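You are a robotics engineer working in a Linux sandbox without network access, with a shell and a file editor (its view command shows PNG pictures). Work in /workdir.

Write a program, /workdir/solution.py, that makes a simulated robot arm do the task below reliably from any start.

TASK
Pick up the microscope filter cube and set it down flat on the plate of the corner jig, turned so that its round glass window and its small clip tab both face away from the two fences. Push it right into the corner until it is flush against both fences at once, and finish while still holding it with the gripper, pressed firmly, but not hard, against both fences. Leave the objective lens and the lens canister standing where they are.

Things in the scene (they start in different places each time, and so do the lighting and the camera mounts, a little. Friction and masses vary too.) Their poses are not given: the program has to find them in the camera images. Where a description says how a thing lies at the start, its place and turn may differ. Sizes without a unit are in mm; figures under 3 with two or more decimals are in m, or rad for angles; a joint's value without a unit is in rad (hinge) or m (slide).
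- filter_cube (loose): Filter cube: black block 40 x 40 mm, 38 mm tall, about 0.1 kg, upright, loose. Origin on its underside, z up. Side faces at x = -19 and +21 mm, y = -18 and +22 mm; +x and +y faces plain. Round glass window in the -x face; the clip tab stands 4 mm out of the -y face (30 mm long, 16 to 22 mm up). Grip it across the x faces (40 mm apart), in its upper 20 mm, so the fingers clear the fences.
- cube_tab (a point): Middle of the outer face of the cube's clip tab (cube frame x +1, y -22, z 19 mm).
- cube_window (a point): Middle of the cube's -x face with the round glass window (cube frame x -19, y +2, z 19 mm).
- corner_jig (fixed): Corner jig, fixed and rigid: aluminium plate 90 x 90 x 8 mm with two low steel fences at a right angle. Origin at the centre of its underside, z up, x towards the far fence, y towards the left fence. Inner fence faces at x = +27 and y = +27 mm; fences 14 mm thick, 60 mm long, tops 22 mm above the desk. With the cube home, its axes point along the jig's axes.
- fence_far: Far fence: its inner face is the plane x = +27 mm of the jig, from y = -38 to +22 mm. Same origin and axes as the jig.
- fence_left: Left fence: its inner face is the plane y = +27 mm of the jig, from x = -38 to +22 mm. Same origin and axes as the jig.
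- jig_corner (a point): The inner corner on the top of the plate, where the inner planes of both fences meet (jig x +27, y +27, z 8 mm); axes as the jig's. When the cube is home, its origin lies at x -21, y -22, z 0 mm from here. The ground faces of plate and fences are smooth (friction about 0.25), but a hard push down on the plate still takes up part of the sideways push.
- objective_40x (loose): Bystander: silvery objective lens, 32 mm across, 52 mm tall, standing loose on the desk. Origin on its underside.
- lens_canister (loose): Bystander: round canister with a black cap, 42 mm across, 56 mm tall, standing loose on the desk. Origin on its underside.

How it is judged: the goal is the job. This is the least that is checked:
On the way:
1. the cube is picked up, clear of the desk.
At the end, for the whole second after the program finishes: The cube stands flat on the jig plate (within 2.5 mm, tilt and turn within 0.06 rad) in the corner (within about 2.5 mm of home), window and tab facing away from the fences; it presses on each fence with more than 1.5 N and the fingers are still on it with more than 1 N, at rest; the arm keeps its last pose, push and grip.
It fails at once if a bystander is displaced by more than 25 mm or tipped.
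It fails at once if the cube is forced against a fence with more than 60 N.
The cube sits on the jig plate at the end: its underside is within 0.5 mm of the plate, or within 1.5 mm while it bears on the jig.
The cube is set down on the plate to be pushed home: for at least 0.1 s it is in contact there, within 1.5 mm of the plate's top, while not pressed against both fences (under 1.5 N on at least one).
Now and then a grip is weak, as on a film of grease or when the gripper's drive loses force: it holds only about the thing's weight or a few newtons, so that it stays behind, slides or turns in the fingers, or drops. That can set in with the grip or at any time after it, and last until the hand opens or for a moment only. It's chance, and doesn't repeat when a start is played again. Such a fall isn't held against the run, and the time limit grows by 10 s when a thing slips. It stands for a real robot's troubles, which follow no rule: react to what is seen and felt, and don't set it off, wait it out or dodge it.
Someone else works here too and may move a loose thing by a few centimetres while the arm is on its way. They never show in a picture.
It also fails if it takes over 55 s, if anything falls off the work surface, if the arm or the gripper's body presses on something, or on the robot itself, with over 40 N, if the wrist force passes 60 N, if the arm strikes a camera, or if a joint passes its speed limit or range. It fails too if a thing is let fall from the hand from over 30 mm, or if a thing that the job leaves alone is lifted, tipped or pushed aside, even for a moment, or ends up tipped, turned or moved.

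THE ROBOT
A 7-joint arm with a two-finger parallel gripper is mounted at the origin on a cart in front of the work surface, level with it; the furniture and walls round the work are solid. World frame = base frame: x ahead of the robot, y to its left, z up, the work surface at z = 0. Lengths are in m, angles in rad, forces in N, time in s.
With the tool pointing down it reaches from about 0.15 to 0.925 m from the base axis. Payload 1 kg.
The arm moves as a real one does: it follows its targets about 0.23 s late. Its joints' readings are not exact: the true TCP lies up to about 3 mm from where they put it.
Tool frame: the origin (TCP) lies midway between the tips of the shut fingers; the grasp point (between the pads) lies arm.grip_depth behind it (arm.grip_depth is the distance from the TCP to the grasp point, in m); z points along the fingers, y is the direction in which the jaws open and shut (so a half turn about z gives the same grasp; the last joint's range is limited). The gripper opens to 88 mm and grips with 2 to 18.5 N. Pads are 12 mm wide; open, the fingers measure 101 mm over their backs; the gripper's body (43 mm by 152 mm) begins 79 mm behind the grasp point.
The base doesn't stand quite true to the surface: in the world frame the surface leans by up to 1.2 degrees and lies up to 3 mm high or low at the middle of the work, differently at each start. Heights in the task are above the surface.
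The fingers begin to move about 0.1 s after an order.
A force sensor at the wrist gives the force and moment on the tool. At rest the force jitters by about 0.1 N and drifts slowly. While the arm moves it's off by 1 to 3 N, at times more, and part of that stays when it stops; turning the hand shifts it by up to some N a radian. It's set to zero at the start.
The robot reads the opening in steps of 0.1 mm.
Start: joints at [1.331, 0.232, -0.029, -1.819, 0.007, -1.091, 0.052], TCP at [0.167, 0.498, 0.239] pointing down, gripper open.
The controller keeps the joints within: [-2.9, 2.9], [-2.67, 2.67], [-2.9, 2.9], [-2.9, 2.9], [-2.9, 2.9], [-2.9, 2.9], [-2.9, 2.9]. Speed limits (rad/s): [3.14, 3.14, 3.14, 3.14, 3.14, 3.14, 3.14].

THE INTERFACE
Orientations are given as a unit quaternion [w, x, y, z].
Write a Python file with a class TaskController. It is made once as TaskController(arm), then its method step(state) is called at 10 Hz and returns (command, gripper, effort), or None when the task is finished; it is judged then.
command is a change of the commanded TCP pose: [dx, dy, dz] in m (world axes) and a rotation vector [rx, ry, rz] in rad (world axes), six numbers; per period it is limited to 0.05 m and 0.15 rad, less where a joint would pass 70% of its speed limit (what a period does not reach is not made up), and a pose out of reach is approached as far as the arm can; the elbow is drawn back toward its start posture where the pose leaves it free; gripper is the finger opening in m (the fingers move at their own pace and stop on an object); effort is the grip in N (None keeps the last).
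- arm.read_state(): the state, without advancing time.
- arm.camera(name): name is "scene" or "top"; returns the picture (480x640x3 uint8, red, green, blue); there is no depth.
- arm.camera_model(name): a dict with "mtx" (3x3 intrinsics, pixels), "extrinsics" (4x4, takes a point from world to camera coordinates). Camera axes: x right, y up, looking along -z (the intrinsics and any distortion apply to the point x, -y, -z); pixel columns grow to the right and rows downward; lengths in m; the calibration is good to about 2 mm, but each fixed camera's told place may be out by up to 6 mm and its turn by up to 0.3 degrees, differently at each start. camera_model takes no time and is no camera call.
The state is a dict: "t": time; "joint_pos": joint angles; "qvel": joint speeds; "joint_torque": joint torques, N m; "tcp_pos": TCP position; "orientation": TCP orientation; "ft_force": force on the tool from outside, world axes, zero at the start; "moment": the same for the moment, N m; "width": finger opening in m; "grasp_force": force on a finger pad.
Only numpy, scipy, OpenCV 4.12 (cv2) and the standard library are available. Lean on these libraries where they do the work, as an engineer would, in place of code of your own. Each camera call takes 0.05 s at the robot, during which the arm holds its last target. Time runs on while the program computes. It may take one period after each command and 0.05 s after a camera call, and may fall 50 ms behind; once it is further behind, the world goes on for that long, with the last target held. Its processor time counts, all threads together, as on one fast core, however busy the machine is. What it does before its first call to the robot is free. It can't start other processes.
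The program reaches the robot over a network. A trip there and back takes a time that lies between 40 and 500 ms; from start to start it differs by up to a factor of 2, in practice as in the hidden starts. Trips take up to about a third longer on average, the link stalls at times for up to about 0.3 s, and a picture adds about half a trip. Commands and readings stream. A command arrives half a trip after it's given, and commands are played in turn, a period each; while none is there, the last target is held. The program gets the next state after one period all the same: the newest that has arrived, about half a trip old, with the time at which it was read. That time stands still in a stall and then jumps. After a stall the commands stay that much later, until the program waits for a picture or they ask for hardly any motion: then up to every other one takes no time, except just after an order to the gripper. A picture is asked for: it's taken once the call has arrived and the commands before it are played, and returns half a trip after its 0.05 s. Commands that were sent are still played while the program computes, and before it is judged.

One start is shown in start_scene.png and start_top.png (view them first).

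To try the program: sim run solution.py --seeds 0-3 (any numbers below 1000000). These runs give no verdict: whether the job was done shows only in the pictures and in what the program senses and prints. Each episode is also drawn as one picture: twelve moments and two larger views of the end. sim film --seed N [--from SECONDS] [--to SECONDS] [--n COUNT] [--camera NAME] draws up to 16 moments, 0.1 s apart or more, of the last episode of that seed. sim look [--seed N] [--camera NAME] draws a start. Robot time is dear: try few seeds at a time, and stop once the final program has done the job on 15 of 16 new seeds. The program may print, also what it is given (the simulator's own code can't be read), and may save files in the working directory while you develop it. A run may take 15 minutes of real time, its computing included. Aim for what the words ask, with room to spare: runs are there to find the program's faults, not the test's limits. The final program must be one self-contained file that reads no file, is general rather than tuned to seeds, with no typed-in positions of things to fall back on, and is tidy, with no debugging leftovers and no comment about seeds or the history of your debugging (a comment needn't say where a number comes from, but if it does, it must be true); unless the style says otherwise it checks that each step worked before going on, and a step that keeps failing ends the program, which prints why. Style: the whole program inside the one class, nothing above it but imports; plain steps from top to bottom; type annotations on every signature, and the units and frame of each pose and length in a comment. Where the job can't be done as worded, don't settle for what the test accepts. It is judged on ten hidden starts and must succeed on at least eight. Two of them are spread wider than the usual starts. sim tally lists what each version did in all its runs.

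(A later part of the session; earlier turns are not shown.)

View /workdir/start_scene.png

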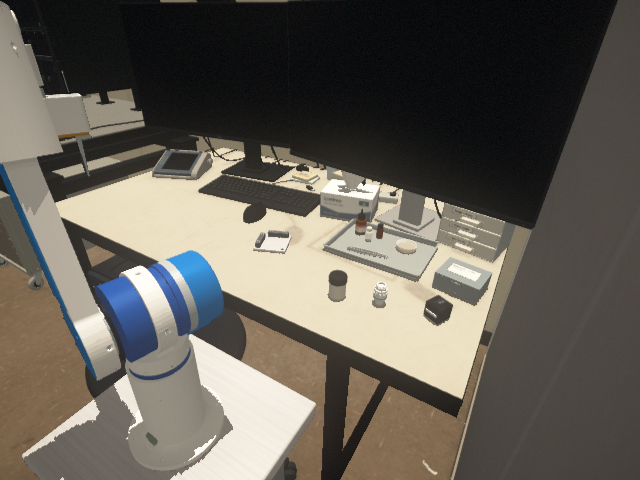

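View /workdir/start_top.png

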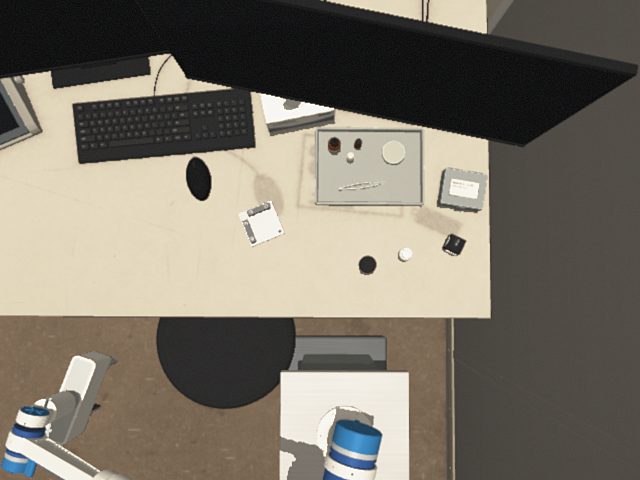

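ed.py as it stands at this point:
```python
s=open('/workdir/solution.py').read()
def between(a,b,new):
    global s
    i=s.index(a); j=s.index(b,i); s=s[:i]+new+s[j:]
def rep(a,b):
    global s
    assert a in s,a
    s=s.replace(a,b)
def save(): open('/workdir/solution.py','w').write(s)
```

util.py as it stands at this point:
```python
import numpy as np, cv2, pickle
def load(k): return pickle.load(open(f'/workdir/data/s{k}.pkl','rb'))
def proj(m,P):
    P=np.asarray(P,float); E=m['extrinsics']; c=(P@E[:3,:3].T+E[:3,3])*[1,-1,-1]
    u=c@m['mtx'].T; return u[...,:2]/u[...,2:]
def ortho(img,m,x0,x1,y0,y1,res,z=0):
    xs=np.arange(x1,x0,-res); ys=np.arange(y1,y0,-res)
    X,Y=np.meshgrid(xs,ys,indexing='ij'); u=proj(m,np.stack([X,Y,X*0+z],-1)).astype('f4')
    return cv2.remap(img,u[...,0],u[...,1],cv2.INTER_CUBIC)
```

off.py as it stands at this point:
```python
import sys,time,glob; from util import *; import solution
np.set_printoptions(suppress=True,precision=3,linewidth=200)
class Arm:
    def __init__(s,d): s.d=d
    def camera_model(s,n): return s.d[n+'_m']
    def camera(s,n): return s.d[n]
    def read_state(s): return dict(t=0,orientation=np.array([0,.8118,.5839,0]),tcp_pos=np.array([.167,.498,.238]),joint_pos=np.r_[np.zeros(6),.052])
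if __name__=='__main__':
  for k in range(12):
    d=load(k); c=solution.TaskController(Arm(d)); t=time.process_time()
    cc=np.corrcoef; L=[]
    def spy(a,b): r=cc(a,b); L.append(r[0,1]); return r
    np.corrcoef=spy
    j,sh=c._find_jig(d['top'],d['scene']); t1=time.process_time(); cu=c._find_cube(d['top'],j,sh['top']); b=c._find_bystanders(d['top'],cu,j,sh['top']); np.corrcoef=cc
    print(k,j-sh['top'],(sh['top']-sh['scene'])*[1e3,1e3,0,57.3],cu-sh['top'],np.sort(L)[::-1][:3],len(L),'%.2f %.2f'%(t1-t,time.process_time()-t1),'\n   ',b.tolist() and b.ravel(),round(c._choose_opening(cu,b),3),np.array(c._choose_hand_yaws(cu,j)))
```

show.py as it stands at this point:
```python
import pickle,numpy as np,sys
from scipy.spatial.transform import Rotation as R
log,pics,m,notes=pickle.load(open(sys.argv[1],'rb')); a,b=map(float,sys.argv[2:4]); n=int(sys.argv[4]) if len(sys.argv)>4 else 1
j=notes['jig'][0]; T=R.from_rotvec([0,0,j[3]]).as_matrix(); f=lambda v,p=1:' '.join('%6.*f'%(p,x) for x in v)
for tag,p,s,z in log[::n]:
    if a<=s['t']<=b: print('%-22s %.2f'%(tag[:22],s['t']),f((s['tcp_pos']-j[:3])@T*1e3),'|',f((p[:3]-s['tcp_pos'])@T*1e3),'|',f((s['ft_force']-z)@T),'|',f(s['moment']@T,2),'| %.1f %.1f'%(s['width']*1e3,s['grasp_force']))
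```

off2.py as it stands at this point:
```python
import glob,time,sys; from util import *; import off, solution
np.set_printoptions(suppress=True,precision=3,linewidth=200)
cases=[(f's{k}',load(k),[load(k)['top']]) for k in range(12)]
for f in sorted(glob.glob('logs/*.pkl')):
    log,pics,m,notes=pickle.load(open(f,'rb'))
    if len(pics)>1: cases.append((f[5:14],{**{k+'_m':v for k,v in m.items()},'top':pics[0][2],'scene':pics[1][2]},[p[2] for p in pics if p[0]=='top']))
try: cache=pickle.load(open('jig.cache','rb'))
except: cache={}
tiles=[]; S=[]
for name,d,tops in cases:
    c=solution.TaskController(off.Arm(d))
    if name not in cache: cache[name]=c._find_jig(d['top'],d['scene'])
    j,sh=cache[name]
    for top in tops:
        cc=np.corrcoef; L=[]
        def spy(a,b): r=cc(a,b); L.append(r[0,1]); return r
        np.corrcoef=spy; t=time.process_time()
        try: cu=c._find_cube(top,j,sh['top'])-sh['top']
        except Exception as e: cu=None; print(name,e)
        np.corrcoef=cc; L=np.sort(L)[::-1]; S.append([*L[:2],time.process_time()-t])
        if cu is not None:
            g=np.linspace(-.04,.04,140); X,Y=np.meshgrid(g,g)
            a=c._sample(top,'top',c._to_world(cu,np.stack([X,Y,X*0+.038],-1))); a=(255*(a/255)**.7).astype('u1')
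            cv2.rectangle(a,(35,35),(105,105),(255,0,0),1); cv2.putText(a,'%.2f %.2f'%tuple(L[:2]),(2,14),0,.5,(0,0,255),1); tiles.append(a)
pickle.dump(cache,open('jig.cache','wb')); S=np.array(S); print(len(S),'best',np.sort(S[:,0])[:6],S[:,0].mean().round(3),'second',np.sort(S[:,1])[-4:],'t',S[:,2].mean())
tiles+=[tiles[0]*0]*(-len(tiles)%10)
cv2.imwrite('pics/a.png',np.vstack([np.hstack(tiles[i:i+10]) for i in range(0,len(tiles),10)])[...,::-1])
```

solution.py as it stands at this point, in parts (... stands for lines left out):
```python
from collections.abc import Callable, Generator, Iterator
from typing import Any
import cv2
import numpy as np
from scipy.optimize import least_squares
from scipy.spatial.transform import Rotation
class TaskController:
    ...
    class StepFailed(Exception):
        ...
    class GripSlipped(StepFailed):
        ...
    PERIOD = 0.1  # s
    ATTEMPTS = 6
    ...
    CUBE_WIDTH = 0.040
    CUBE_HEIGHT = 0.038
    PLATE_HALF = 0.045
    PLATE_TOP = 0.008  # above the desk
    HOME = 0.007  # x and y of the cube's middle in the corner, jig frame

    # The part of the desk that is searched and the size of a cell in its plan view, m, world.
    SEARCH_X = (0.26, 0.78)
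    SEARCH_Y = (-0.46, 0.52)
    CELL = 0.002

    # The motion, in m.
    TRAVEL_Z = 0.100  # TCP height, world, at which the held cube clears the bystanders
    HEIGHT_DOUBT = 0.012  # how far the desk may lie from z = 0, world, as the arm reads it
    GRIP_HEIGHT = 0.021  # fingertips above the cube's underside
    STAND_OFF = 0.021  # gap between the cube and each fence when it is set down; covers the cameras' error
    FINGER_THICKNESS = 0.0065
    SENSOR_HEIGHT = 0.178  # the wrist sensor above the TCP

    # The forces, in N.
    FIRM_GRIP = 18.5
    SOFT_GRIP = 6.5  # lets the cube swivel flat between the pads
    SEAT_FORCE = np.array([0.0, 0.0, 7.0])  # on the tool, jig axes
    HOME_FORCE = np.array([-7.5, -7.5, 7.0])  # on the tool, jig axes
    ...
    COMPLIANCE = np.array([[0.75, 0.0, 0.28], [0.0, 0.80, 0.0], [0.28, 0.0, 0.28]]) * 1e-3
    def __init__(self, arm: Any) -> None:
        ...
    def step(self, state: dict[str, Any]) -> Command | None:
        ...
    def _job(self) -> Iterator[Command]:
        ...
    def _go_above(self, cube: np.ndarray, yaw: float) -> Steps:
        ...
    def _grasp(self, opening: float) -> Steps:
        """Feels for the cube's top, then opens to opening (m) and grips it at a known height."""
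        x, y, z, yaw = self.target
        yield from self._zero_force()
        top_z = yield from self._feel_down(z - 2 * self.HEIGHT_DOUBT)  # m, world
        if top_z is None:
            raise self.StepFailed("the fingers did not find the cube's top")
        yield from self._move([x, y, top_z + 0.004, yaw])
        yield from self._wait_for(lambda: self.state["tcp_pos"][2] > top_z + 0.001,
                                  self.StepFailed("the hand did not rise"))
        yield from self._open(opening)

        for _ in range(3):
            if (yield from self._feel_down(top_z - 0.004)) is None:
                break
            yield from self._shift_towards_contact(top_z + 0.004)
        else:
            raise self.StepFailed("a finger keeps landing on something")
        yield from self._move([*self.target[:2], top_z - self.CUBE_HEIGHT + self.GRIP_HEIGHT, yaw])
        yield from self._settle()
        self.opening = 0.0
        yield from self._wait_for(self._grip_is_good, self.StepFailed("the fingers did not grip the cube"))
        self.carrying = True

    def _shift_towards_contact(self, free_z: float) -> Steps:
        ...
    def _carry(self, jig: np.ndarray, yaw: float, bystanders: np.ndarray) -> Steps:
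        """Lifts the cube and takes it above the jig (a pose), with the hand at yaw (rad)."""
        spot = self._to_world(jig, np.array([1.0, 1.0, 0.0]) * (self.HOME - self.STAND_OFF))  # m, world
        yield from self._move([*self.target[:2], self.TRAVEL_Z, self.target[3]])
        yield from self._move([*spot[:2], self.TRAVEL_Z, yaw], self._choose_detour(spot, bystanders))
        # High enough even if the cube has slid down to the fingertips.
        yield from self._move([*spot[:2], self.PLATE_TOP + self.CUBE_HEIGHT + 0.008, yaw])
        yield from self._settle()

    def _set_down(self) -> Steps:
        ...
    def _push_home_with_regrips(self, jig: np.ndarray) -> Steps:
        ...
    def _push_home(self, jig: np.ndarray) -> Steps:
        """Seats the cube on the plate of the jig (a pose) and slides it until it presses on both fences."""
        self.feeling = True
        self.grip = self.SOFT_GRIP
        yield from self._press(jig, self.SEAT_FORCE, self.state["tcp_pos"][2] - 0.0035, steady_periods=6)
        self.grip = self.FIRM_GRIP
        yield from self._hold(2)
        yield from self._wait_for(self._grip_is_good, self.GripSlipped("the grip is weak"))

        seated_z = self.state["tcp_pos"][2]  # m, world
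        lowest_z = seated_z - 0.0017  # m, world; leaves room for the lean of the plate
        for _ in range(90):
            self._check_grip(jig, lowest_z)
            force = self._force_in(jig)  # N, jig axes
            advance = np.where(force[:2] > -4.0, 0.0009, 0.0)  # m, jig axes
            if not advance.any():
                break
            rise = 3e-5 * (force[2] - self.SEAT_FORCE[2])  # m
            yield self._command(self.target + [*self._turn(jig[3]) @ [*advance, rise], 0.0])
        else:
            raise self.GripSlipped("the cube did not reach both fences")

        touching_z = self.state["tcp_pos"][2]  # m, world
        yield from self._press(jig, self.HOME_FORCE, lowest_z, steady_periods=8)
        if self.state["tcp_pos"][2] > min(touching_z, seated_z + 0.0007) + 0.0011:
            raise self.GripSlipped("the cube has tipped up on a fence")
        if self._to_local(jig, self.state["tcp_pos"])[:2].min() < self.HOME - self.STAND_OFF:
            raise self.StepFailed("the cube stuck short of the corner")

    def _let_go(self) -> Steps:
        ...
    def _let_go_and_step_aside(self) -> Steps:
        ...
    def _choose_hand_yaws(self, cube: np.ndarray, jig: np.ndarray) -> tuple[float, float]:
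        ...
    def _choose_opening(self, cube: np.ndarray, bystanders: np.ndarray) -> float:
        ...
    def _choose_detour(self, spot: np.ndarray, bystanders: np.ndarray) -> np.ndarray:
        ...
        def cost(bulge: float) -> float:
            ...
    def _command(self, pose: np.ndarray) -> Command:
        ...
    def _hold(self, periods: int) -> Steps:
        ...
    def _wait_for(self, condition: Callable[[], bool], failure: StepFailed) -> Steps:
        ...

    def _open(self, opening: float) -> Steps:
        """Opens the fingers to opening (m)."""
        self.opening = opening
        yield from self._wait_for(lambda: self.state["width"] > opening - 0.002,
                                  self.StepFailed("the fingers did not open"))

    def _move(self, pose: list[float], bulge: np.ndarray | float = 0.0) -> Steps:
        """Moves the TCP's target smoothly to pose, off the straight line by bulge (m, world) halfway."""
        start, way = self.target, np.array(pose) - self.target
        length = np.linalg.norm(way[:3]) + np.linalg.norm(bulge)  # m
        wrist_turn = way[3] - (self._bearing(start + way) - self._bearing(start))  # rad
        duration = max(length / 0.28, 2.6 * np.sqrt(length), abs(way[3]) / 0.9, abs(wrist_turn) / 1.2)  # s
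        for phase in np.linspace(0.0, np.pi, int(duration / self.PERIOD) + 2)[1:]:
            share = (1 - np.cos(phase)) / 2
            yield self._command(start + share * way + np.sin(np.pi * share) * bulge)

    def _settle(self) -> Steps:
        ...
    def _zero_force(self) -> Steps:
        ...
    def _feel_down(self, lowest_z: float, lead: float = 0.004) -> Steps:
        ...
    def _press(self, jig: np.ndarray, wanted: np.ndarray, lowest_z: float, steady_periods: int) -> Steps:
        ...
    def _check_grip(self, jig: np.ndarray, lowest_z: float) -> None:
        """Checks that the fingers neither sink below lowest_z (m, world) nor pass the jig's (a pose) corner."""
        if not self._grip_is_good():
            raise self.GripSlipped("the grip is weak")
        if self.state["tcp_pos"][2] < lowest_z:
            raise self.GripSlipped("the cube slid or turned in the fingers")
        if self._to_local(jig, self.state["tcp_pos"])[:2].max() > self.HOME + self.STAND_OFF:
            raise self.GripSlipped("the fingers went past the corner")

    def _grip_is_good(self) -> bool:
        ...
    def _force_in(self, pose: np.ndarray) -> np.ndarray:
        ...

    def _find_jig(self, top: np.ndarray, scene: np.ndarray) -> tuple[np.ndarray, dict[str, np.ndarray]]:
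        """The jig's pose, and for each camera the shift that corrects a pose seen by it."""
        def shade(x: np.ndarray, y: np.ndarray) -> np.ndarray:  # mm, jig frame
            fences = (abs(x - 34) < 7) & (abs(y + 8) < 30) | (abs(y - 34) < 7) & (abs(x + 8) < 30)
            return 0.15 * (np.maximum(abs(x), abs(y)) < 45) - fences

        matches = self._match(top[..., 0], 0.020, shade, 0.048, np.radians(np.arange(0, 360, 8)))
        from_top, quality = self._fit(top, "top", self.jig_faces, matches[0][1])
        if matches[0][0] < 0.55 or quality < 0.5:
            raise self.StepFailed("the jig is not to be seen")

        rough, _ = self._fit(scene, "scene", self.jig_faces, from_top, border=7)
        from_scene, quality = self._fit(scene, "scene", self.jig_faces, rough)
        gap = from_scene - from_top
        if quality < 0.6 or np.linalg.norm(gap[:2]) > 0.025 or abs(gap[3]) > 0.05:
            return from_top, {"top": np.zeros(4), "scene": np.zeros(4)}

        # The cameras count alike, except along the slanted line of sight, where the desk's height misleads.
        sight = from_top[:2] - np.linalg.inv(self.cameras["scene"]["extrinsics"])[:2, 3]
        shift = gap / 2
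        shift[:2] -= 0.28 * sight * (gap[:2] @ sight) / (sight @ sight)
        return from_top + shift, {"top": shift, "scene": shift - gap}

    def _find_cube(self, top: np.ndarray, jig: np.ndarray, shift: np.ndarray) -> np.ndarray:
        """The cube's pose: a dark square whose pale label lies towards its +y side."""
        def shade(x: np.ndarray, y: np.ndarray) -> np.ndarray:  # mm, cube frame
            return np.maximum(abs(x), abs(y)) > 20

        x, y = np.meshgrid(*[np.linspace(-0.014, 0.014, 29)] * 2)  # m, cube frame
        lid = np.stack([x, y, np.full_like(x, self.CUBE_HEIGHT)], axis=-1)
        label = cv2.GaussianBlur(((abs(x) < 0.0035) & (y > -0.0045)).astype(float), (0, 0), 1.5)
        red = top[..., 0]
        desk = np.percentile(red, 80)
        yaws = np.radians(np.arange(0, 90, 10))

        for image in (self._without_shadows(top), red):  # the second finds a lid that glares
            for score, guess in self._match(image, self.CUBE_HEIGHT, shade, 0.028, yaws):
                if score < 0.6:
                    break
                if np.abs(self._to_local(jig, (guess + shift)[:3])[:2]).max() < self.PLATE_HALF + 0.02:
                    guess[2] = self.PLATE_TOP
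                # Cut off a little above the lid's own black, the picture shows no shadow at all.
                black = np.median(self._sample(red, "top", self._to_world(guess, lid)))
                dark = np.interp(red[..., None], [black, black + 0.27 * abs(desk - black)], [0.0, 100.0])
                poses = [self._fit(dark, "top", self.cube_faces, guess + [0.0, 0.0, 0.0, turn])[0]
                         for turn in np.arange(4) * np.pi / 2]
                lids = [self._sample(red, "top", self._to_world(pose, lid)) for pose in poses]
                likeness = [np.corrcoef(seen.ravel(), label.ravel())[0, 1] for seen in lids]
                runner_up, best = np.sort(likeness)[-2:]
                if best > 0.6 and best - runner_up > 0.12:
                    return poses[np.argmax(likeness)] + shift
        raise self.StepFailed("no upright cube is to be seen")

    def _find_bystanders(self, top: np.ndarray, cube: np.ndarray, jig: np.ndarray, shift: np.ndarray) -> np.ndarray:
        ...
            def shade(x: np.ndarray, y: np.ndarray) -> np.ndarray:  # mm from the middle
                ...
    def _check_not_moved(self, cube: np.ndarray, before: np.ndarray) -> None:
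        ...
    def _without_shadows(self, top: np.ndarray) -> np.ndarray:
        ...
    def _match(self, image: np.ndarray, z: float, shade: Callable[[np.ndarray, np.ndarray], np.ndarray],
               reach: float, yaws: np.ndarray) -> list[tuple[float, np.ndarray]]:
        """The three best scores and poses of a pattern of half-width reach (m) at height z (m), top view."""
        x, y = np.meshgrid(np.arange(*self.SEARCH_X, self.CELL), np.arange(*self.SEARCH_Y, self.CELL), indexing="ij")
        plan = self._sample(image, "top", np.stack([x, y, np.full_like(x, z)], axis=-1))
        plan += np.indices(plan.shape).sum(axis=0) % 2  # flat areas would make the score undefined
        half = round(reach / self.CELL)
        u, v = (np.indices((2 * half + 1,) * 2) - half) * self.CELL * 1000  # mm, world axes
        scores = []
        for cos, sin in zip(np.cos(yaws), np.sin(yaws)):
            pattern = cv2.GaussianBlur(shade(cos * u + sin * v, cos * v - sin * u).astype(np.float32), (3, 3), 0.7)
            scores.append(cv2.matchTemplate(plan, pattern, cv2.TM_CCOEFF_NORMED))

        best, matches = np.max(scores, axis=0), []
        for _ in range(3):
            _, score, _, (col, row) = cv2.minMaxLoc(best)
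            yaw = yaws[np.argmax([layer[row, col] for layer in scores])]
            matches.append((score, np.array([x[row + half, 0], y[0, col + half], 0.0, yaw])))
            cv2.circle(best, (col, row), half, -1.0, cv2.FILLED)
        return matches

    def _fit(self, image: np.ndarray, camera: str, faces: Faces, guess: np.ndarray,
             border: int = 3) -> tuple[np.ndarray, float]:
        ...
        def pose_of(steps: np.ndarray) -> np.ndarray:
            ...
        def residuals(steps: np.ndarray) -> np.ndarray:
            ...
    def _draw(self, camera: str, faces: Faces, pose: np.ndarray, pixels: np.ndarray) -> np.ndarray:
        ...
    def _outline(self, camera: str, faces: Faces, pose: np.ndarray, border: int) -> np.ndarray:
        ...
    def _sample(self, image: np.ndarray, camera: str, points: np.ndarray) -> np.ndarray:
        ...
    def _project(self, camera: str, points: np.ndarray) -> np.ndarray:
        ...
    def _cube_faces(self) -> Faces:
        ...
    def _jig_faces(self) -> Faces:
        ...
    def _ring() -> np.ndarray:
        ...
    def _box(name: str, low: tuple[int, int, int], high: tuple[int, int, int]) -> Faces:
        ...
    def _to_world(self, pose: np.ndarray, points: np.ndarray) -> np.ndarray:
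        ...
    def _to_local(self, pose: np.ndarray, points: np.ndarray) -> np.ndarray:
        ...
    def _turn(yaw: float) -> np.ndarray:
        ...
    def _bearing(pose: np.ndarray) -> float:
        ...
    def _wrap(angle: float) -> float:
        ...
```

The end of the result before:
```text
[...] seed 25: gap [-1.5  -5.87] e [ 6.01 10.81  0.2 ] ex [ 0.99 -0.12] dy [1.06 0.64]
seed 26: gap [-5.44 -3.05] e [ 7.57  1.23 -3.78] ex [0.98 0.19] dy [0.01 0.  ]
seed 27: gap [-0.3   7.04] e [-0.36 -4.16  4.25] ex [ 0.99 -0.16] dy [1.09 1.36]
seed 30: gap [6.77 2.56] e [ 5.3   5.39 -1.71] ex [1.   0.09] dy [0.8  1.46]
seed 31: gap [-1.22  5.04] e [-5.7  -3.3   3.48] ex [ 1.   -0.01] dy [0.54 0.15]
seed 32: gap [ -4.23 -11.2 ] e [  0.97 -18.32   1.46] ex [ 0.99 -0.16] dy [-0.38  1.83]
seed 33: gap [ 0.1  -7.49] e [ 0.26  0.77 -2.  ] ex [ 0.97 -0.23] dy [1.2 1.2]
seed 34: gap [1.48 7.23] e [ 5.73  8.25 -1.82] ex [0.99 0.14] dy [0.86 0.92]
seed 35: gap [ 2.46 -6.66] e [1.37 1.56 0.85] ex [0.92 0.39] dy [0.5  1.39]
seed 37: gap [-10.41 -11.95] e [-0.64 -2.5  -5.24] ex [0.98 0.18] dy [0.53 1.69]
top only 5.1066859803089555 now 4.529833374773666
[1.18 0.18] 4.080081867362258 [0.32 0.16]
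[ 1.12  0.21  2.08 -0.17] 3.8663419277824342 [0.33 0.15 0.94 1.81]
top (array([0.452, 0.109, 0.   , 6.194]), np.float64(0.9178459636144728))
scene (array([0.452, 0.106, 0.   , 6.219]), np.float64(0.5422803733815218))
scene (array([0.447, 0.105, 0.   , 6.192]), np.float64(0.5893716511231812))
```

```bash
cd /workdir; python3 - <<'E'
from ed import *
between('        rough, _ = self._fit(scene','    def _find_cube','''        sight = from_top - np.append(np.linalg.inv(self.cameras["scene"]["extrinsics"])[:3, 3], 0.0)
        sight = sight * [1, 1, 0, 0] / np.linalg.norm(sight[:2])  # the scene camera's level line of sight
        tries = [self._fit(scene, "scene", self.jig_faces, from_top + along * sight, border=6)
                 for along in (-0.008, 0.008)]
        from_scene, quality = self._fit(scene, "scene", self.jig_faces, max(tries, key=lambda fit: fit[1])[0])
        gap = from_scene - from_top
        if quality < 0.65 or np.linalg.norm(gap[:2]) > 0.03 or abs(gap[3]) > 0.05:
            return from_top, {"top": np.zeros(4), "scene": np.zeros(4)}

        # The nearer scene camera counts for more, except along its slanted line of sight,
        # where the desk's unknown height misleads it.
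        shift = gap * [0.7, 0.7, 0.0, 0.5] - 0.45 * (gap @ sight) * sight
        return from_top + shift, {"top": shift, "scene": shift - gap}

''')
rep('''    STAND_OFF = 0.021  # gap between the cube and each fence when it is set down; covers the cameras' error
''','''    # Gap to the far and the left fence when the cube is set down. The fingers centre the cube along x only,
    # so along y the cameras' errors at the cube and at the jig add up.
    STAND_OFF = np.array([0.016, 0.024])
''')
rep("np.array([1.0, 1.0, 0.0]) * (self.HOME - self.STAND_OFF))","np.append(self.HOME - self.STAND_OFF, 0.0))")
rep('''if self._to_local(jig, self.state["tcp_pos"])[:2].min() < self.HOME - self.STAND_OFF:''','''if np.any(self._to_local(jig, self.state["tcp_pos"])[:2] < self.HOME - self.STAND_OFF):''')
rep('''if self._to_local(jig, self.state["tcp_pos"])[:2].max() > self.HOME + self.STAND_OFF:''','''if np.any(self._to_local(jig, self.state["tcp_pos"])[:2] > self.HOME + self.STAND_OFF):''')
save()
E
cat > off3.py <<'E'
import glob,time; from util import *; import off, solution
np.set_printoptions(suppress=True,precision=1,linewidth=200)
cases=[(f's{k}',load(k)) for k in range(12)]
for f in sorted(glob.glob('logs/*.pkl')):
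    log,pics,m,notes=pickle.load(open(f,'rb')); cases.append((f[5:14],{**{k+'_m':v for k,v in m.items()},'top':pics[0][2],'scene':pics[1][2]}))
for n,d in cases:
    c=solution.TaskController(off.Arm(d)); f=c._fit; Q=[]; mm=c._match; M=[]
    def spy(*a,**k): r=f(*a,**k); Q.append(round(float(r[1]),2)); return r
    def spy2(*a): r=mm(*a); M.extend(round(x[0],2) for x in r); return r
    c._fit=spy; c._match=spy2; j,sh=c._find_jig(d['top'],d['scene']); print(n,M,Q,(sh['top']-sh['scene'])*[1e3,1e3,0,57])
E
OMP_NUM_THREADS=1 python3 off3.py
cat > drop.txt <<'E'

B2=TaskController
class TaskController(B2):
    n=0
    def _command(s,pose):
        c,w,e=super()._command(pose)
        if s.carrying and s.n>=0:
            s.n+=1
            if 20<=s.n<=22: w=.046
            if s.n>22: s.n=-1
        return c,w,e
E
cat solution.py wrap.txt drop.txt > dev_drop.py; sim run dev_drop.py --seeds 22,32,36 > o3.txt; cat o3.txt
```

```text
s0 [0.91, 0.61, 0.61] [0.91, 0.92, 0.92, 0.93] [ 5.   3.8  0.  -0. ]
s1 [0.91, 0.69, 0.68] [0.89, 0.75, 0.53, 0.93] [ 3.9 -8.5  0.  -0.8]
s2 [0.81, 0.61, 0.61] [0.77, 0.89, 0.89, 0.88] [-5.7  5.   0.  -0.2]
s3 [0.86, 0.61, 0.61] [0.9, 0.94, 0.94, 0.93] [-5.4  1.6  0.   0.8]
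s4 [0.9, 0.63, 0.63] [0.9, 0.78, 0.69, 0.91] [3.6 2.3 0.  0.5]
s5 [0.86, 0.68, 0.64] [0.9, 0.93, 0.93, 0.94] [2.8 1.9 0.  0.1]
s6 [0.87, 0.65, 0.61] [0.89, 0.53, 0.94, 0.94] [ 8.2 10.7  0.  -0.1]
s7 [0.9, 0.65, 0.62] [0.93, 0.93, 0.93, 0.93] [ 0.1  3.2  0.  -0.7]
s8 [0.9, 0.64, 0.61] [0.93, 0.95, 0.94, 0.94] [ 6.3  3.1  0.  -0. ]
s9 [0.87, 0.66, 0.63] [0.88, 0.76, 0.85, 0.93] [-8.4  2.9  0.  -0. ]
s10 [0.9, 0.66, 0.61] [0.92, 0.6, 0.93, 0.93] [10.3  6.2  0.  -0.3]
s11 [0.84, 0.72, 0.66] [0.74, 0.79, 0.79, 0.79] [-4.9 -5.8  0.   0.3]
219792644 [0.9, 0.63, 0.62] [0.9, 0.78, 0.69, 0.88] [3.6 2.4 0.  0.4]
219792776 [0.91, 0.61, 0.61] [0.91, 0.92, 0.92, 0.93] [ 5.   3.8  0.  -0.1]
219793360 [0.9, 0.64, 0.61] [0.93, 0.95, 0.94, 0.94] [ 6.3  3.1  0.  -0. ]
220123674 [0.9, 0.63, 0.62] [0.9, 0.78, 0.69, 0.88] [3.6 2.4 0.  0.4]
220210470 [0.9, 0.63, 0.62] [0.9, 0.78, 0.69, 0.88] [3.6 2.4 0.  0.4]
220292436 [0.9, 0.69, 0.65] [0.88, 0.9, 0.9, 0.91] [-10.9  -3.    0.    0.2]
220292449 [0.8, 0.62, 0.61] [0.77, 0.81, 0.82, 0.82] [-1.   5.   0.   0.2]
220292588 [0.71, 0.66, 0.61] [0.69, 0.57, 0.88, 0.9] [6.8 5.9 0.  1.4]
220292610 [0.89, 0.69, 0.63] [0.89, 0.53, 0.92, 0.91] [6.2 2.7 0.  0. ]
220353619 [0.88, 0.69, 0.61] [0.89, 0.77, 0.81, 0.91] [-1.  -6.6  0.  -0.2]
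220369084 [0.76, 0.66, 0.65] [0.65, 0.77, 0.77, 0.76] [-1.5 -5.9  0.  -0.5]
220385422 [0.88, 0.61, 0.6] [0.89, 0.92, 0.91, 0.93] [-5.4 -3.1  0.   0.7]
220430591 [0.9, 0.67, 0.61] [0.92, 0.94, 0.94, 0.93] [-0.3  7.   0.  -0.3]
220978329 [0.9, 0.63, 0.62] [0.9, 0.78, 0.69, 0.88] [3.6 2.4 0.  0.4]
220978335 [0.89, 0.69, 0.63] [0.89, 0.53, 0.92, 0.91] [6.2 2.7 0.  0. ]
221083729 [0.9, 0.63, 0.62] [0.9, 0.78, 0.69, 0.88] [3.6 2.4 0.  0.4]
221083731 [0.89, 0.69, 0.63] [0.89, 0.53, 0.92, 0.91] [6.2 2.7 0.  0. ]
221203776 [0.89, 0.67, 0.61] [0.89, 0.65, 0.53, 0.92] [ -4.2 -11.2   0.    0.4]
221203778 [0.86, 0.68, 0.62] [0.83, 0.93, 0.93, 0.93] [ 0.  -7.6  0.  -0.3]
221203779 [0.79, 0.66, 0.66] [0.73, 0.57, 0.92, 0.93] [6.8 2.6 0.  0.4]
221203779 [0.82, 0.73, 0.62] [0.84, 0.91, 0.91, 0.91] [-1.2  5.   0.  -0.1]
221270803 [0.88, 0.7, 0.61] [0.93, 0.95, 0.96, 0.95] [1.5 7.2 0.  0.2]
221285551 [0.9, 0.61, 0.61] [0.91, 0.91, 0.91, 0.91] [ 2.5 -6.7  0.  -0.5]
221288473 [0.87, 0.67, 0.61] [0.92, 0.56, 0.95, 0.94] [11.   8.9  0.  -0.5]
221310755 [0.87, 0.61, 0.61] [0.93, 0.9, 0.9, 0.9] [-10.4 -11.9   0.   -0. ]
seed 22: ran (40.76 s, 0.47 s of it while the program computed)
  peaks (forces smoothed over 0.04 s; joint_speed as a share of its limit): {'wrist_N': 22.35, 'joint_speed': 0.65}
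  printed:
    jig [0.524 0.153 0.    0.135] gap [-10.9  -3.    0.    0.2]
    cube [ 0.362 -0.241  0.     0.305] open 0.066 by [[0.46, -0.269, 0.021], [0.454, 0.019, 0.016]]
    At 15.1 s: the cube slipped out of the fingers.
    cube [0.518 0.078 0.    0.349] open 0.066 by [[0.46, -0.269, 0.021], [0.454, 0.019, 0.016]]
    The cube is held in the corner, pressed against both fences.
    _go_above 0.0 _grasp 4.6 _carry 12.4 _let_go_and_step_aside 15.1 _go_above 17.0 _grasp 20.2 _carry 26.5 _set_down 29.2 _push_home_with_regrips 32.8  39.3
    end F [-7.2 -6.9  7. ] tcp-home [ 6.4  2.1 -1.5] maxq7 2.63 /workdir/logs/221542125_2231.pkl
seed 32: ran (36.95 s, 0.53 s of it while the program computed)
  peaks (forces smoothed over 0.04 s; joint_speed as a share of its limit): {'wrist_N': 25.96, 'joint_speed': 0.3}
  printed:
    jig [0.576 0.251 0.    6.123] gap [ -4.2 -11.2   0.    0.4]
    cube [ 0.442 -0.113  0.     3.713] open 0.066 by [[0.491, 0.025, 0.021], [0.711, 0.037, 0.021], [0.505, -0.249, 0.016]]
    At 12.0 s: the cube slipped out of the fingers.
    cube [0.392 0.033 0.    4.605] open 0.066 by [[0.491, 0.025, 0.021], [0.711, 0.037, 0.021], [0.505, -0.249, 0.016]]
    The cube is held in the corner, pressed against both fences.
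    _go_above 0.0 _grasp 4.2 _carry 9.4 _let_go_and_step_aside 12.0 _go_above 13.8 _grasp 16.5 _carry 21.7 _set_down 25.2 _push_home_with_regrips 28.0  35.5
    end F [-6.9 -7.3  7.1] tcp-home [ 0.5 -8.8  2.6] maxq7 0.94 /workdir/logs/221542134_2232.pkl
seed 36: ran (28.36 s, 2.94 s of it while the program computed)
  peaks (forces smoothed over 0.04 s; joint_speed as a share of its limit): {'wrist_N': 15.65, 'joint_speed': 0.49}
  printed:
    jig [0.454 0.111 0.    6.19 ] gap [11.   8.9  0.  -0.5]
    cube [ 0.48  -0.3    0.    -0.107] open 0.066 by [[0.447, -0.126, 0.021], [0.705, 0.03, 0.021], [0.479, -0.058, 0.016]]
    At 13.7 s: the cube slipped out of the fingers.
    At 15.4 s: no upright cube is to be seen.
    At 17.7 s: no upright cube is to be seen.
    At 19.9 s: no upright cube is to be seen.
    At 22.1 s: no upright cube is to be seen.
    At 24.5 s: no upright cube is to be seen.
    Giving up: 6 attempts failed.
    _go_above 0.0 _grasp 5.0 _carry 11.0 _let_go_and_step_aside 13.7  26.7
    end F [0.4 0.6 0.3] tcp-home [-283.7   53.5   91.4] maxq7 2.14 /workdir/logs/221542125_2234.pkl
seed 22 drawn, picture: /workdir/pics/film_41_22.png
seed 32 drawn, picture: /workdir/pics/film_41_32.png
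seed 36 drawn, picture: /workdir/pics/film_41_36.png
3 run
```

```bash
cd /workdir; sim film --seed 36 --from 12.9 --to 14.4 --n 12 --camera top; python3 - <<'E'
from util import *
log,pics,m,notes=pickle.load(open('logs/221542125_2234.pkl','rb'))
cv2.imwrite('pics/a.png',np.hstack([cv2.resize(pics[3][2][120:320,200:500],None,fx=2.6,fy=2.6),cv2.resize(pics[4][2][160:360,200:500],None,fx=2.6,fy=2.6)])[...,::-1])
E
```

View /workdir/pics/a.png

```text
picture: /workdir/pics/part_1_36.png
```

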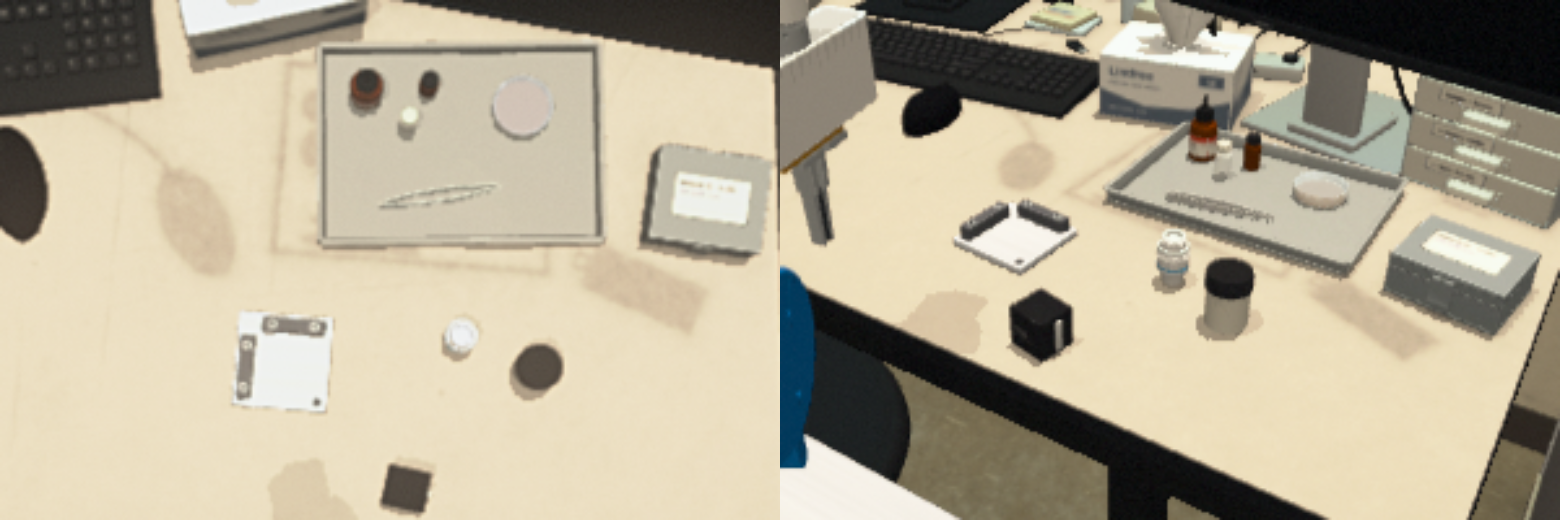

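```bash
cd /workdir; cat > off4.py <<'E'
import glob,time; from util import *; import off, solution
np.set_printoptions(suppress=True,precision=2,linewidth=200)
cases=[(f's{k}',load(k)) for k in range(12)]
for f in sorted(glob.glob('logs/*.pkl')):
    log,pics,m,notes=pickle.load(open(f,'rb')); cases.append((f[5:14],{**{k+'_m':v for k,v in m.items()},'top':pics[0][2],'scene':pics[1][2]}))
def shade(x,y):
    fences = (abs(x - 34) < 7) & (abs(y + 8) < 30) | (abs(y - 34) < 7) & (abs(x + 8) < 30)
    return 0.15 * (np.maximum(abs(x), abs(y)) < 45) - fences
def bh(r,k): return -cv2.morphologyEx(r,cv2.MORPH_BLACKHAT,cv2.getStructuringElement(cv2.MORPH_ELLIPSE,(k,k))).astype('f4')
for name,fn in dict(red=lambda t:t[...,0],bh15=lambda t:bh(t[...,0],15),bh21=lambda t:bh(t[...,0],21),blue=lambda t:bh(t[...,2],15)).items():
    S=[]
    for n,d in cases:
        c=solution.TaskController(off.Arm(d)); r=c._match(fn(d['top']),.02,shade,.048,np.radians(np.arange(0,360,8))); S.append([r[0][0],r[1][0],*r[1][1][:2]])
    S=np.array(S); i=np.argsort(S[:,0]-S[:,1])[:4]; print(name,S[:,0].min(),S[:,1].max(),S[i].tolist() and S[i].ravel())
E
OMP_NUM_THREADS=1 python3 off4.py
```

```text
red 0.7111656665802002 0.7318164706230164 [ 0.71  0.66  0.69 -0.23  0.82  0.73  0.6  -0.27  0.76  0.66  0.71 -0.06  0.84  0.72  0.51  0.2 ]
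bh15 0.6965224146842957 0.7542440295219421 [ 0.81  0.75  0.6  -0.27  0.7   0.63  0.72 -0.16  0.75  0.68  0.71 -0.06  0.8   0.71  0.59 -0.27]
bh21 0.7099522948265076 0.736075758934021 [ 0.71  0.65  0.72 -0.16  0.81  0.74  0.6  -0.27  0.75  0.67  0.71 -0.06  0.8   0.7   0.59 -0.27]
blue 0.6431125998497009 0.7656852602958679 [ 0.64  0.64  0.53  0.22  0.78  0.77  0.6  -0.27  0.7   0.68  0.71 -0.06  0.79  0.73  0.59 -0.27]
```

```bash
cd /workdir; cat > off5.py <<'E'
exec(open('off4.py').read().split('def bh')[0])
T=[];F=[]
for n,d in cases:
    c=solution.TaskController(off.Arm(d)); top=d['top']; r=c._match(top[...,0],.02,shade,.048,np.radians(np.arange(0,360,8)))
    x,y=np.meshgrid(*[np.linspace(-.04,.02,13)]*2); P=np.stack([x,y,x*0+.008],-1)
    v=[(s,np.median(c._sample(top[...,2],'top',c._to_world(p,P)))/np.percentile(top[...,2],80)) for s,p in r]
    T.append(v[0]); F+=[a for a,(s,p) in zip(v[1:],r[1:]) if np.linalg.norm(p[:2]-r[0][1][:2])>.07]
T=np.array(T);F=np.array(F); print(np.sort(T[:,1])[:6],np.sort(F[:,1])[-8:]); print(np.sort(T.prod(1))[:4],np.sort(F.prod(1))[-4:])
E
OMP_NUM_THREADS=1 python3 off5.py
```

```text
[1.1  1.11 1.12 1.12 1.14 1.14] [1.03 1.03 1.03 1.03 1.03 1.03 1.03 1.05]
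[0.83 0.89 0.95 0.97] [0.68 0.68 0.69 0.71]
```

```bash
cd /workdir; python3 - <<'E'
from ed import *
between('        matches = self._match(top[..., 0], 0.020','            raise self.StepFailed("the jig is not','''        def likeness(match: tuple[float, np.ndarray]) -> float:  # the plate is whiter than the desk
            score, pose = match
            return score * np.median(self._sample(top[..., 2], "top", self._to_world(pose, plate)))

        x, y = np.meshgrid(*[np.linspace(-0.04, 0.02, 13)] * 2)  # m, jig frame
        plate = np.stack([x, y, np.full_like(x, self.PLATE_TOP)], axis=-1)
        yaws = np.radians(np.arange(0, 360, 8))
        score, guess = max(self._match(top[..., 0], 0.020, shade, 0.048, yaws), key=likeness)
        from_top, quality = self._fit(top, "top", self.jig_faces, guess)
        if score < 0.5 or quality < 0.45:
''')
rep("The three best scores","The five best scores")
rep('''        for _ in range(3):
            _, score''','''        for _ in range(5):
            _, score''')
rep('''        yield from self._move([*spot[:2], self.TRAVEL_Z, yaw], self._choose_detour(spot, bystanders))
''','''        # Slowly, so that a cube that slips out lands upright.
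        yield from self._move([*spot[:2], self.TRAVEL_Z, yaw], self._choose_detour(spot, bystanders), speed=0.15)
''')
rep('''bulge: np.ndarray | float = 0.0) -> Steps:
        """Moves the TCP's target smoothly to pose, off the straight line by bulge (m, world) halfway."""''','''bulge: np.ndarray | float = 0.0, speed: float = 0.28) -> Steps:
        """Moves the TCP's target smoothly to pose, at a mean speed (m/s) or less.

        Halfway it passes bulge (m, world) off the straight line.
        """''')
rep("length / 0.28","length / speed")
rep("TRAVEL_Z = 0.100","TRAVEL_Z = 0.096")
save()
E
OMP_NUM_THREADS=1 python3 off3.py | awk '{print $1,$(NF-4),$(NF-3),$(NF-2),$(NF-1),$NF}' | paste - - - ; rm jig.cache; OMP_NUM_THREADS=1 python3 off2.py
sed -i 's/20<=s.n<=22/24<=s.n<=26/;s/s.n>22/s.n>26/' drop.txt; cat solution.py wrap.txt drop.txt > dev_drop.py; sim run dev_drop.py --seeds 36,33,9 > o3.txt; grep -v drawn o3.txt
```

```text
s0 5. 3.8 0. -0. ]	s1 [ 3.9 -8.5 0. -0.8]	s2 0.88] [-5.7 5. 0. -0.2]
s3 0.93] [-5.4 1.6 0. 0.8]	s4 0.91] [3.6 2.3 0. 0.5]	s5 0.94] [2.8 1.9 0. 0.1]
s6 [ 8.2 10.7 0. -0.1]	s7 [ 0.1 3.2 0. -0.7]	s8 6.3 3.1 0. -0. ]
s9 [-8.4 2.9 0. -0. ]	s10 0.93] [10.3 6.2 0. -0.3]	s11 0.79] [-4.9 -5.8 0. 0.3]
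219792644 0.88] [3.6 2.4 0. 0.4]	219792776 [ 5. 3.8 0. -0.1]	219793360 6.3 3.1 0. -0. ]
220123674 0.88] [3.6 2.4 0. 0.4]	220210470 0.88] [3.6 2.4 0. 0.4]	220292436 0.91] [-10.9 -3. 0. 0.2]
220292449 0.82] [-1. 5. 0. 0.2]	220292588 0.9] [6.8 5.9 0. 1.4]	220292610 [6.2 2.7 0. 0. ]
220353619 0.91] [-1. -6.6 0. -0.2]	220369084 0.76] [-1.5 -5.9 0. -0.5]	220385422 0.93] [-5.4 -3.1 0. 0.7]
220430591 0.93] [-0.3 7. 0. -0.3]	220978329 0.88] [3.6 2.4 0. 0.4]	220978335 [6.2 2.7 0. 0. ]
221083729 0.88] [3.6 2.4 0. 0.4]	221083731 [6.2 2.7 0. 0. ]	221203776 [ -4.2 -11.2 0. 0.4]
221203778 [ 0. -7.6 0. -0.3]	221203779 0.93] [6.8 2.6 0. 0.4]	221203779 0.91] [-1.2 5. 0. -0.1]
221270803 0.95] [1.5 7.2 0. 0.2]	221285551 [ 2.5 -6.7 0. -0.5]	221288473 0.94] [11. 8.9 0. -0.5]
221310755 [-10.4 -11.9 0. -0. ]	221542125 0.91] [-10.9 -3. 0. 0.2]	221542125 0.94] [11. 8.9 0. -0.5]
221542134 [ -4.2 -11.2 0. 0.4]		
221542125 no upright cube is to be seen
221542125 no upright cube is to be seen
221542125 no upright cube is to be seen
221542125 no upright cube is to be seen
221542125 no upright cube is to be seen
221542125 no upright cube is to be seen
63 best [0.271 0.297 0.315 0.345 0.356 0.397] 0.855 second [0.551 0.551 0.631 0.632] t 0.5456908728412696
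seed 36: ran (48.28 s, 0.57 s of it while the program computed)
  peaks (forces smoothed over 0.04 s; joint_speed as a share of its limit): {'wrist_N': 19.87, 'joint_speed': 0.49}
  printed:
    jig [0.454 0.111 0.    6.19 ] gap [11.   8.9  0.  -0.5]
    cube [ 0.48  -0.3    0.    -0.107] open 0.066 by [[0.447, -0.126, 0.021], [0.705, 0.03, 0.021], [0.479, -0.058, 0.016]]
    At 14.2 s: the cube slipped out of the fingers.
    cube [ 0.378 -0.107  0.     6.185] open 0.060 by [[0.447, -0.126, 0.021], [0.705, 0.03, 0.021], [0.479, -0.058, 0.016]]
    At 23.8 s: the cube slipped out of the fingers.
    cube [ 0.379 -0.107  0.     6.169] open 0.060 by [[0.447, -0.126, 0.021], [0.705, 0.03, 0.021], [0.479, -0.058, 0.016]]
    The cube is held in the corner, pressed against both fences.
    _go_above 0.0 _grasp 4.8 _carry 11.1 _let_go_and_step_aside 14.2 _go_above 15.7 _grasp 18.4 _carry 23.2 _let_go_and_step_aside 23.8 _go_above 25.4 _grasp 27.9 _carry 32.5 _set_down 35.8 _push_home_with_regrips 39.0  46.9
    end F [-7.4 -7.1  6.9] tcp-home [3.1 0.  2. ] maxq7 2.14 /workdir/logs/221870351_2371.pkl
seed 33: ran (43.49 s, 1.23 s of it while the program computed)
  peaks (forces smoothed over 0.04 s; joint_speed as a share of its limit): {'wrist_N': 21.72, 'joint_speed': 0.5}; upsets: ['filter_cube was moved 18 mm at 3.5 s']
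  printed:
    jig [0.448 0.212 0.    6.056] gap [ 0.  -7.6  0.  -0.3]
    At 5.2 s: the cube has been moved.
    cube [ 0.404 -0.326  0.     1.803] open 0.066 by [[0.482, 0.0, 0.021], [0.452, -0.132, 0.016]]
    At 18.6 s: the cube slipped out of the fingers.
    cube [ 0.383 -0.098  0.     1.282] open 0.066 by [[0.482, 0.0, 0.021], [0.452, -0.132, 0.016]]
    The cube is held in the corner, pressed against both fences.
    _go_above 0.0 _let_go_and_step_aside 5.2 _go_above 7.6 _grasp 10.6 _carry 15.6 _let_go_and_step_aside 18.6 _go_above 20.1 _grasp 22.8 _carry 27.7 _set_down 31.6 _push_home_with_regrips 34.6  42.0
    end F [-7.1 -7.   6.7] tcp-home [-0.5  1.4 -0.9] maxq7 2.29 /workdir/logs/221870323_2373.pkl
seed 9: ran (31.94 s, 3.28 s of it while the program computed)
  peaks (forces smoothed over 0.04 s; joint_speed as a share of its limit): {'wrist_N': 13.31, 'joint_speed': 0.36}; upsets: ['filter_cube was moved 22 mm at 2.6 s']
  printed:
    jig [0.502 0.214 0.    0.245] gap [-8.3  2.9  0.   0. ]
    At 4.1 s: the cube has been moved.
    cube [0.467 0.091 0.    4.57 ] open 0.066 by [[0.412, -0.205, 0.021], [0.71, 0.037, 0.021], [0.47, -0.161, 0.016]]
    At 18.4 s: the cube slipped out of the fingers.
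    At 20.2 s: no upright cube is to be seen.
    At 22.7 s: no upright cube is to be seen.
    At 25.2 s: no upright cube is to be seen.
    At 27.6 s: no upright cube is to be seen.
    Giving up: 6 attempts failed.
    _go_above 0.0 _let_go_and_step_aside 4.1 _go_above 6.5 _grasp 9.3 _carry 15.4 _let_go_and_step_aside 18.4  30.2
    end F [ 1.   2.1 -0.2] tcp-home [-403.9  137.4   91.8] maxq7 1.37 /workdir/logs/221870497_2374.pkl
3 run
```

```bash
cd /workdir; python3 show.py logs/221870497_2374.pkl 17.6 18.8; python3 - <<'E'
from util import *
log,pics,m,notes=pickle.load(open('logs/221870497_2374.pkl','rb'))
o=[]
for n,t,im in [p for p in pics if p[1]>19][:2]:
    x,y=proj(m[n],[.5,.2,0]).round().astype(int); o.append(cv2.resize(im[y-55:y+55,x-55:x+55],None,fx=6,fy=6,interpolation=cv2.INTER_CUBIC))
cv2.imwrite('pics/b.png',np.hstack(o)[...,::-1])
E
```

View /workdir/pics/b.png

View /workdir/pics/a.png

```text
_carry/_move           17.68  -31.8  -56.7   97.7 |   13.5   23.6   -1.7 |    1.0   -0.3   -1.4 |  -0.01  -0.01   0.02 | 39.7 18.5
_carry/_move           17.77  -28.1  -50.3   97.7 |   12.5   21.9   -1.7 |    1.1   -0.5   -0.9 |   0.01   0.00   0.02 | 39.7 18.5
_carry/_move           17.88  -24.5  -44.1   97.8 |   11.2   19.7   -1.8 |    1.8    0.5   -0.8 |  -0.00   0.02   0.01 | 41.1 0.0
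_carry/_move           17.98  -20.8  -38.3   98.1 |    9.3   17.1   -2.1 |    1.8    0.8   -0.2 |  -0.00  -0.01   0.00 | 45.5 0.0
_carry/_move           18.07  -17.7  -33.1   98.2 |    7.6   14.2   -2.2 |    1.3    0.5   -0.2 |  -0.00   0.00  -0.01 | 45.9 0.0
_carry/_move           18.18  -15.0  -28.4   98.2 |    5.8   10.9   -2.2 |    0.4    1.2   -0.4 |  -0.00  -0.01  -0.01 | 44.6 0.0
_carry/_move           18.27  -12.8  -24.6   98.2 |    3.8    7.6   -2.2 |    1.4    0.7    0.1 |   0.01   0.01   0.01 | 30.2 0.0
_let_go_and_step_aside 18.38  -10.9  -22.2   98.2 |    1.9    5.2   -2.2 |    1.0    0.9    0.1 |   0.00  -0.02  -0.01 | 12.0 0.0
_let_go_and_step_aside 18.48   -9.5  -20.1   98.2 |   -3.0    3.6   -1.9 |    1.3    0.8   -0.4 |   0.00  -0.00  -0.01 | 1.5 0.0
_let_go_and_step_aside 18.57   -8.6  -17.4   98.2 |  -14.4    2.5   -1.0 |    1.3    1.2   -0.0 |   0.00   0.00  -0.02 | 0.5 0.0
_let_go_and_step_aside 18.68   -8.6  -16.7   97.8 |  -31.3    4.4    0.9 |    1.4    1.0   -0.2 |  -0.00  -0.02  -0.00 | 0.5 0.0
_let_go_and_step_aside 18.77   -9.7  -16.3   97.4 |  -52.7    7.5    3.1 |    1.4    0.9    0.0 |  -0.01  -0.02  -0.01 | 0.5 0.0
```

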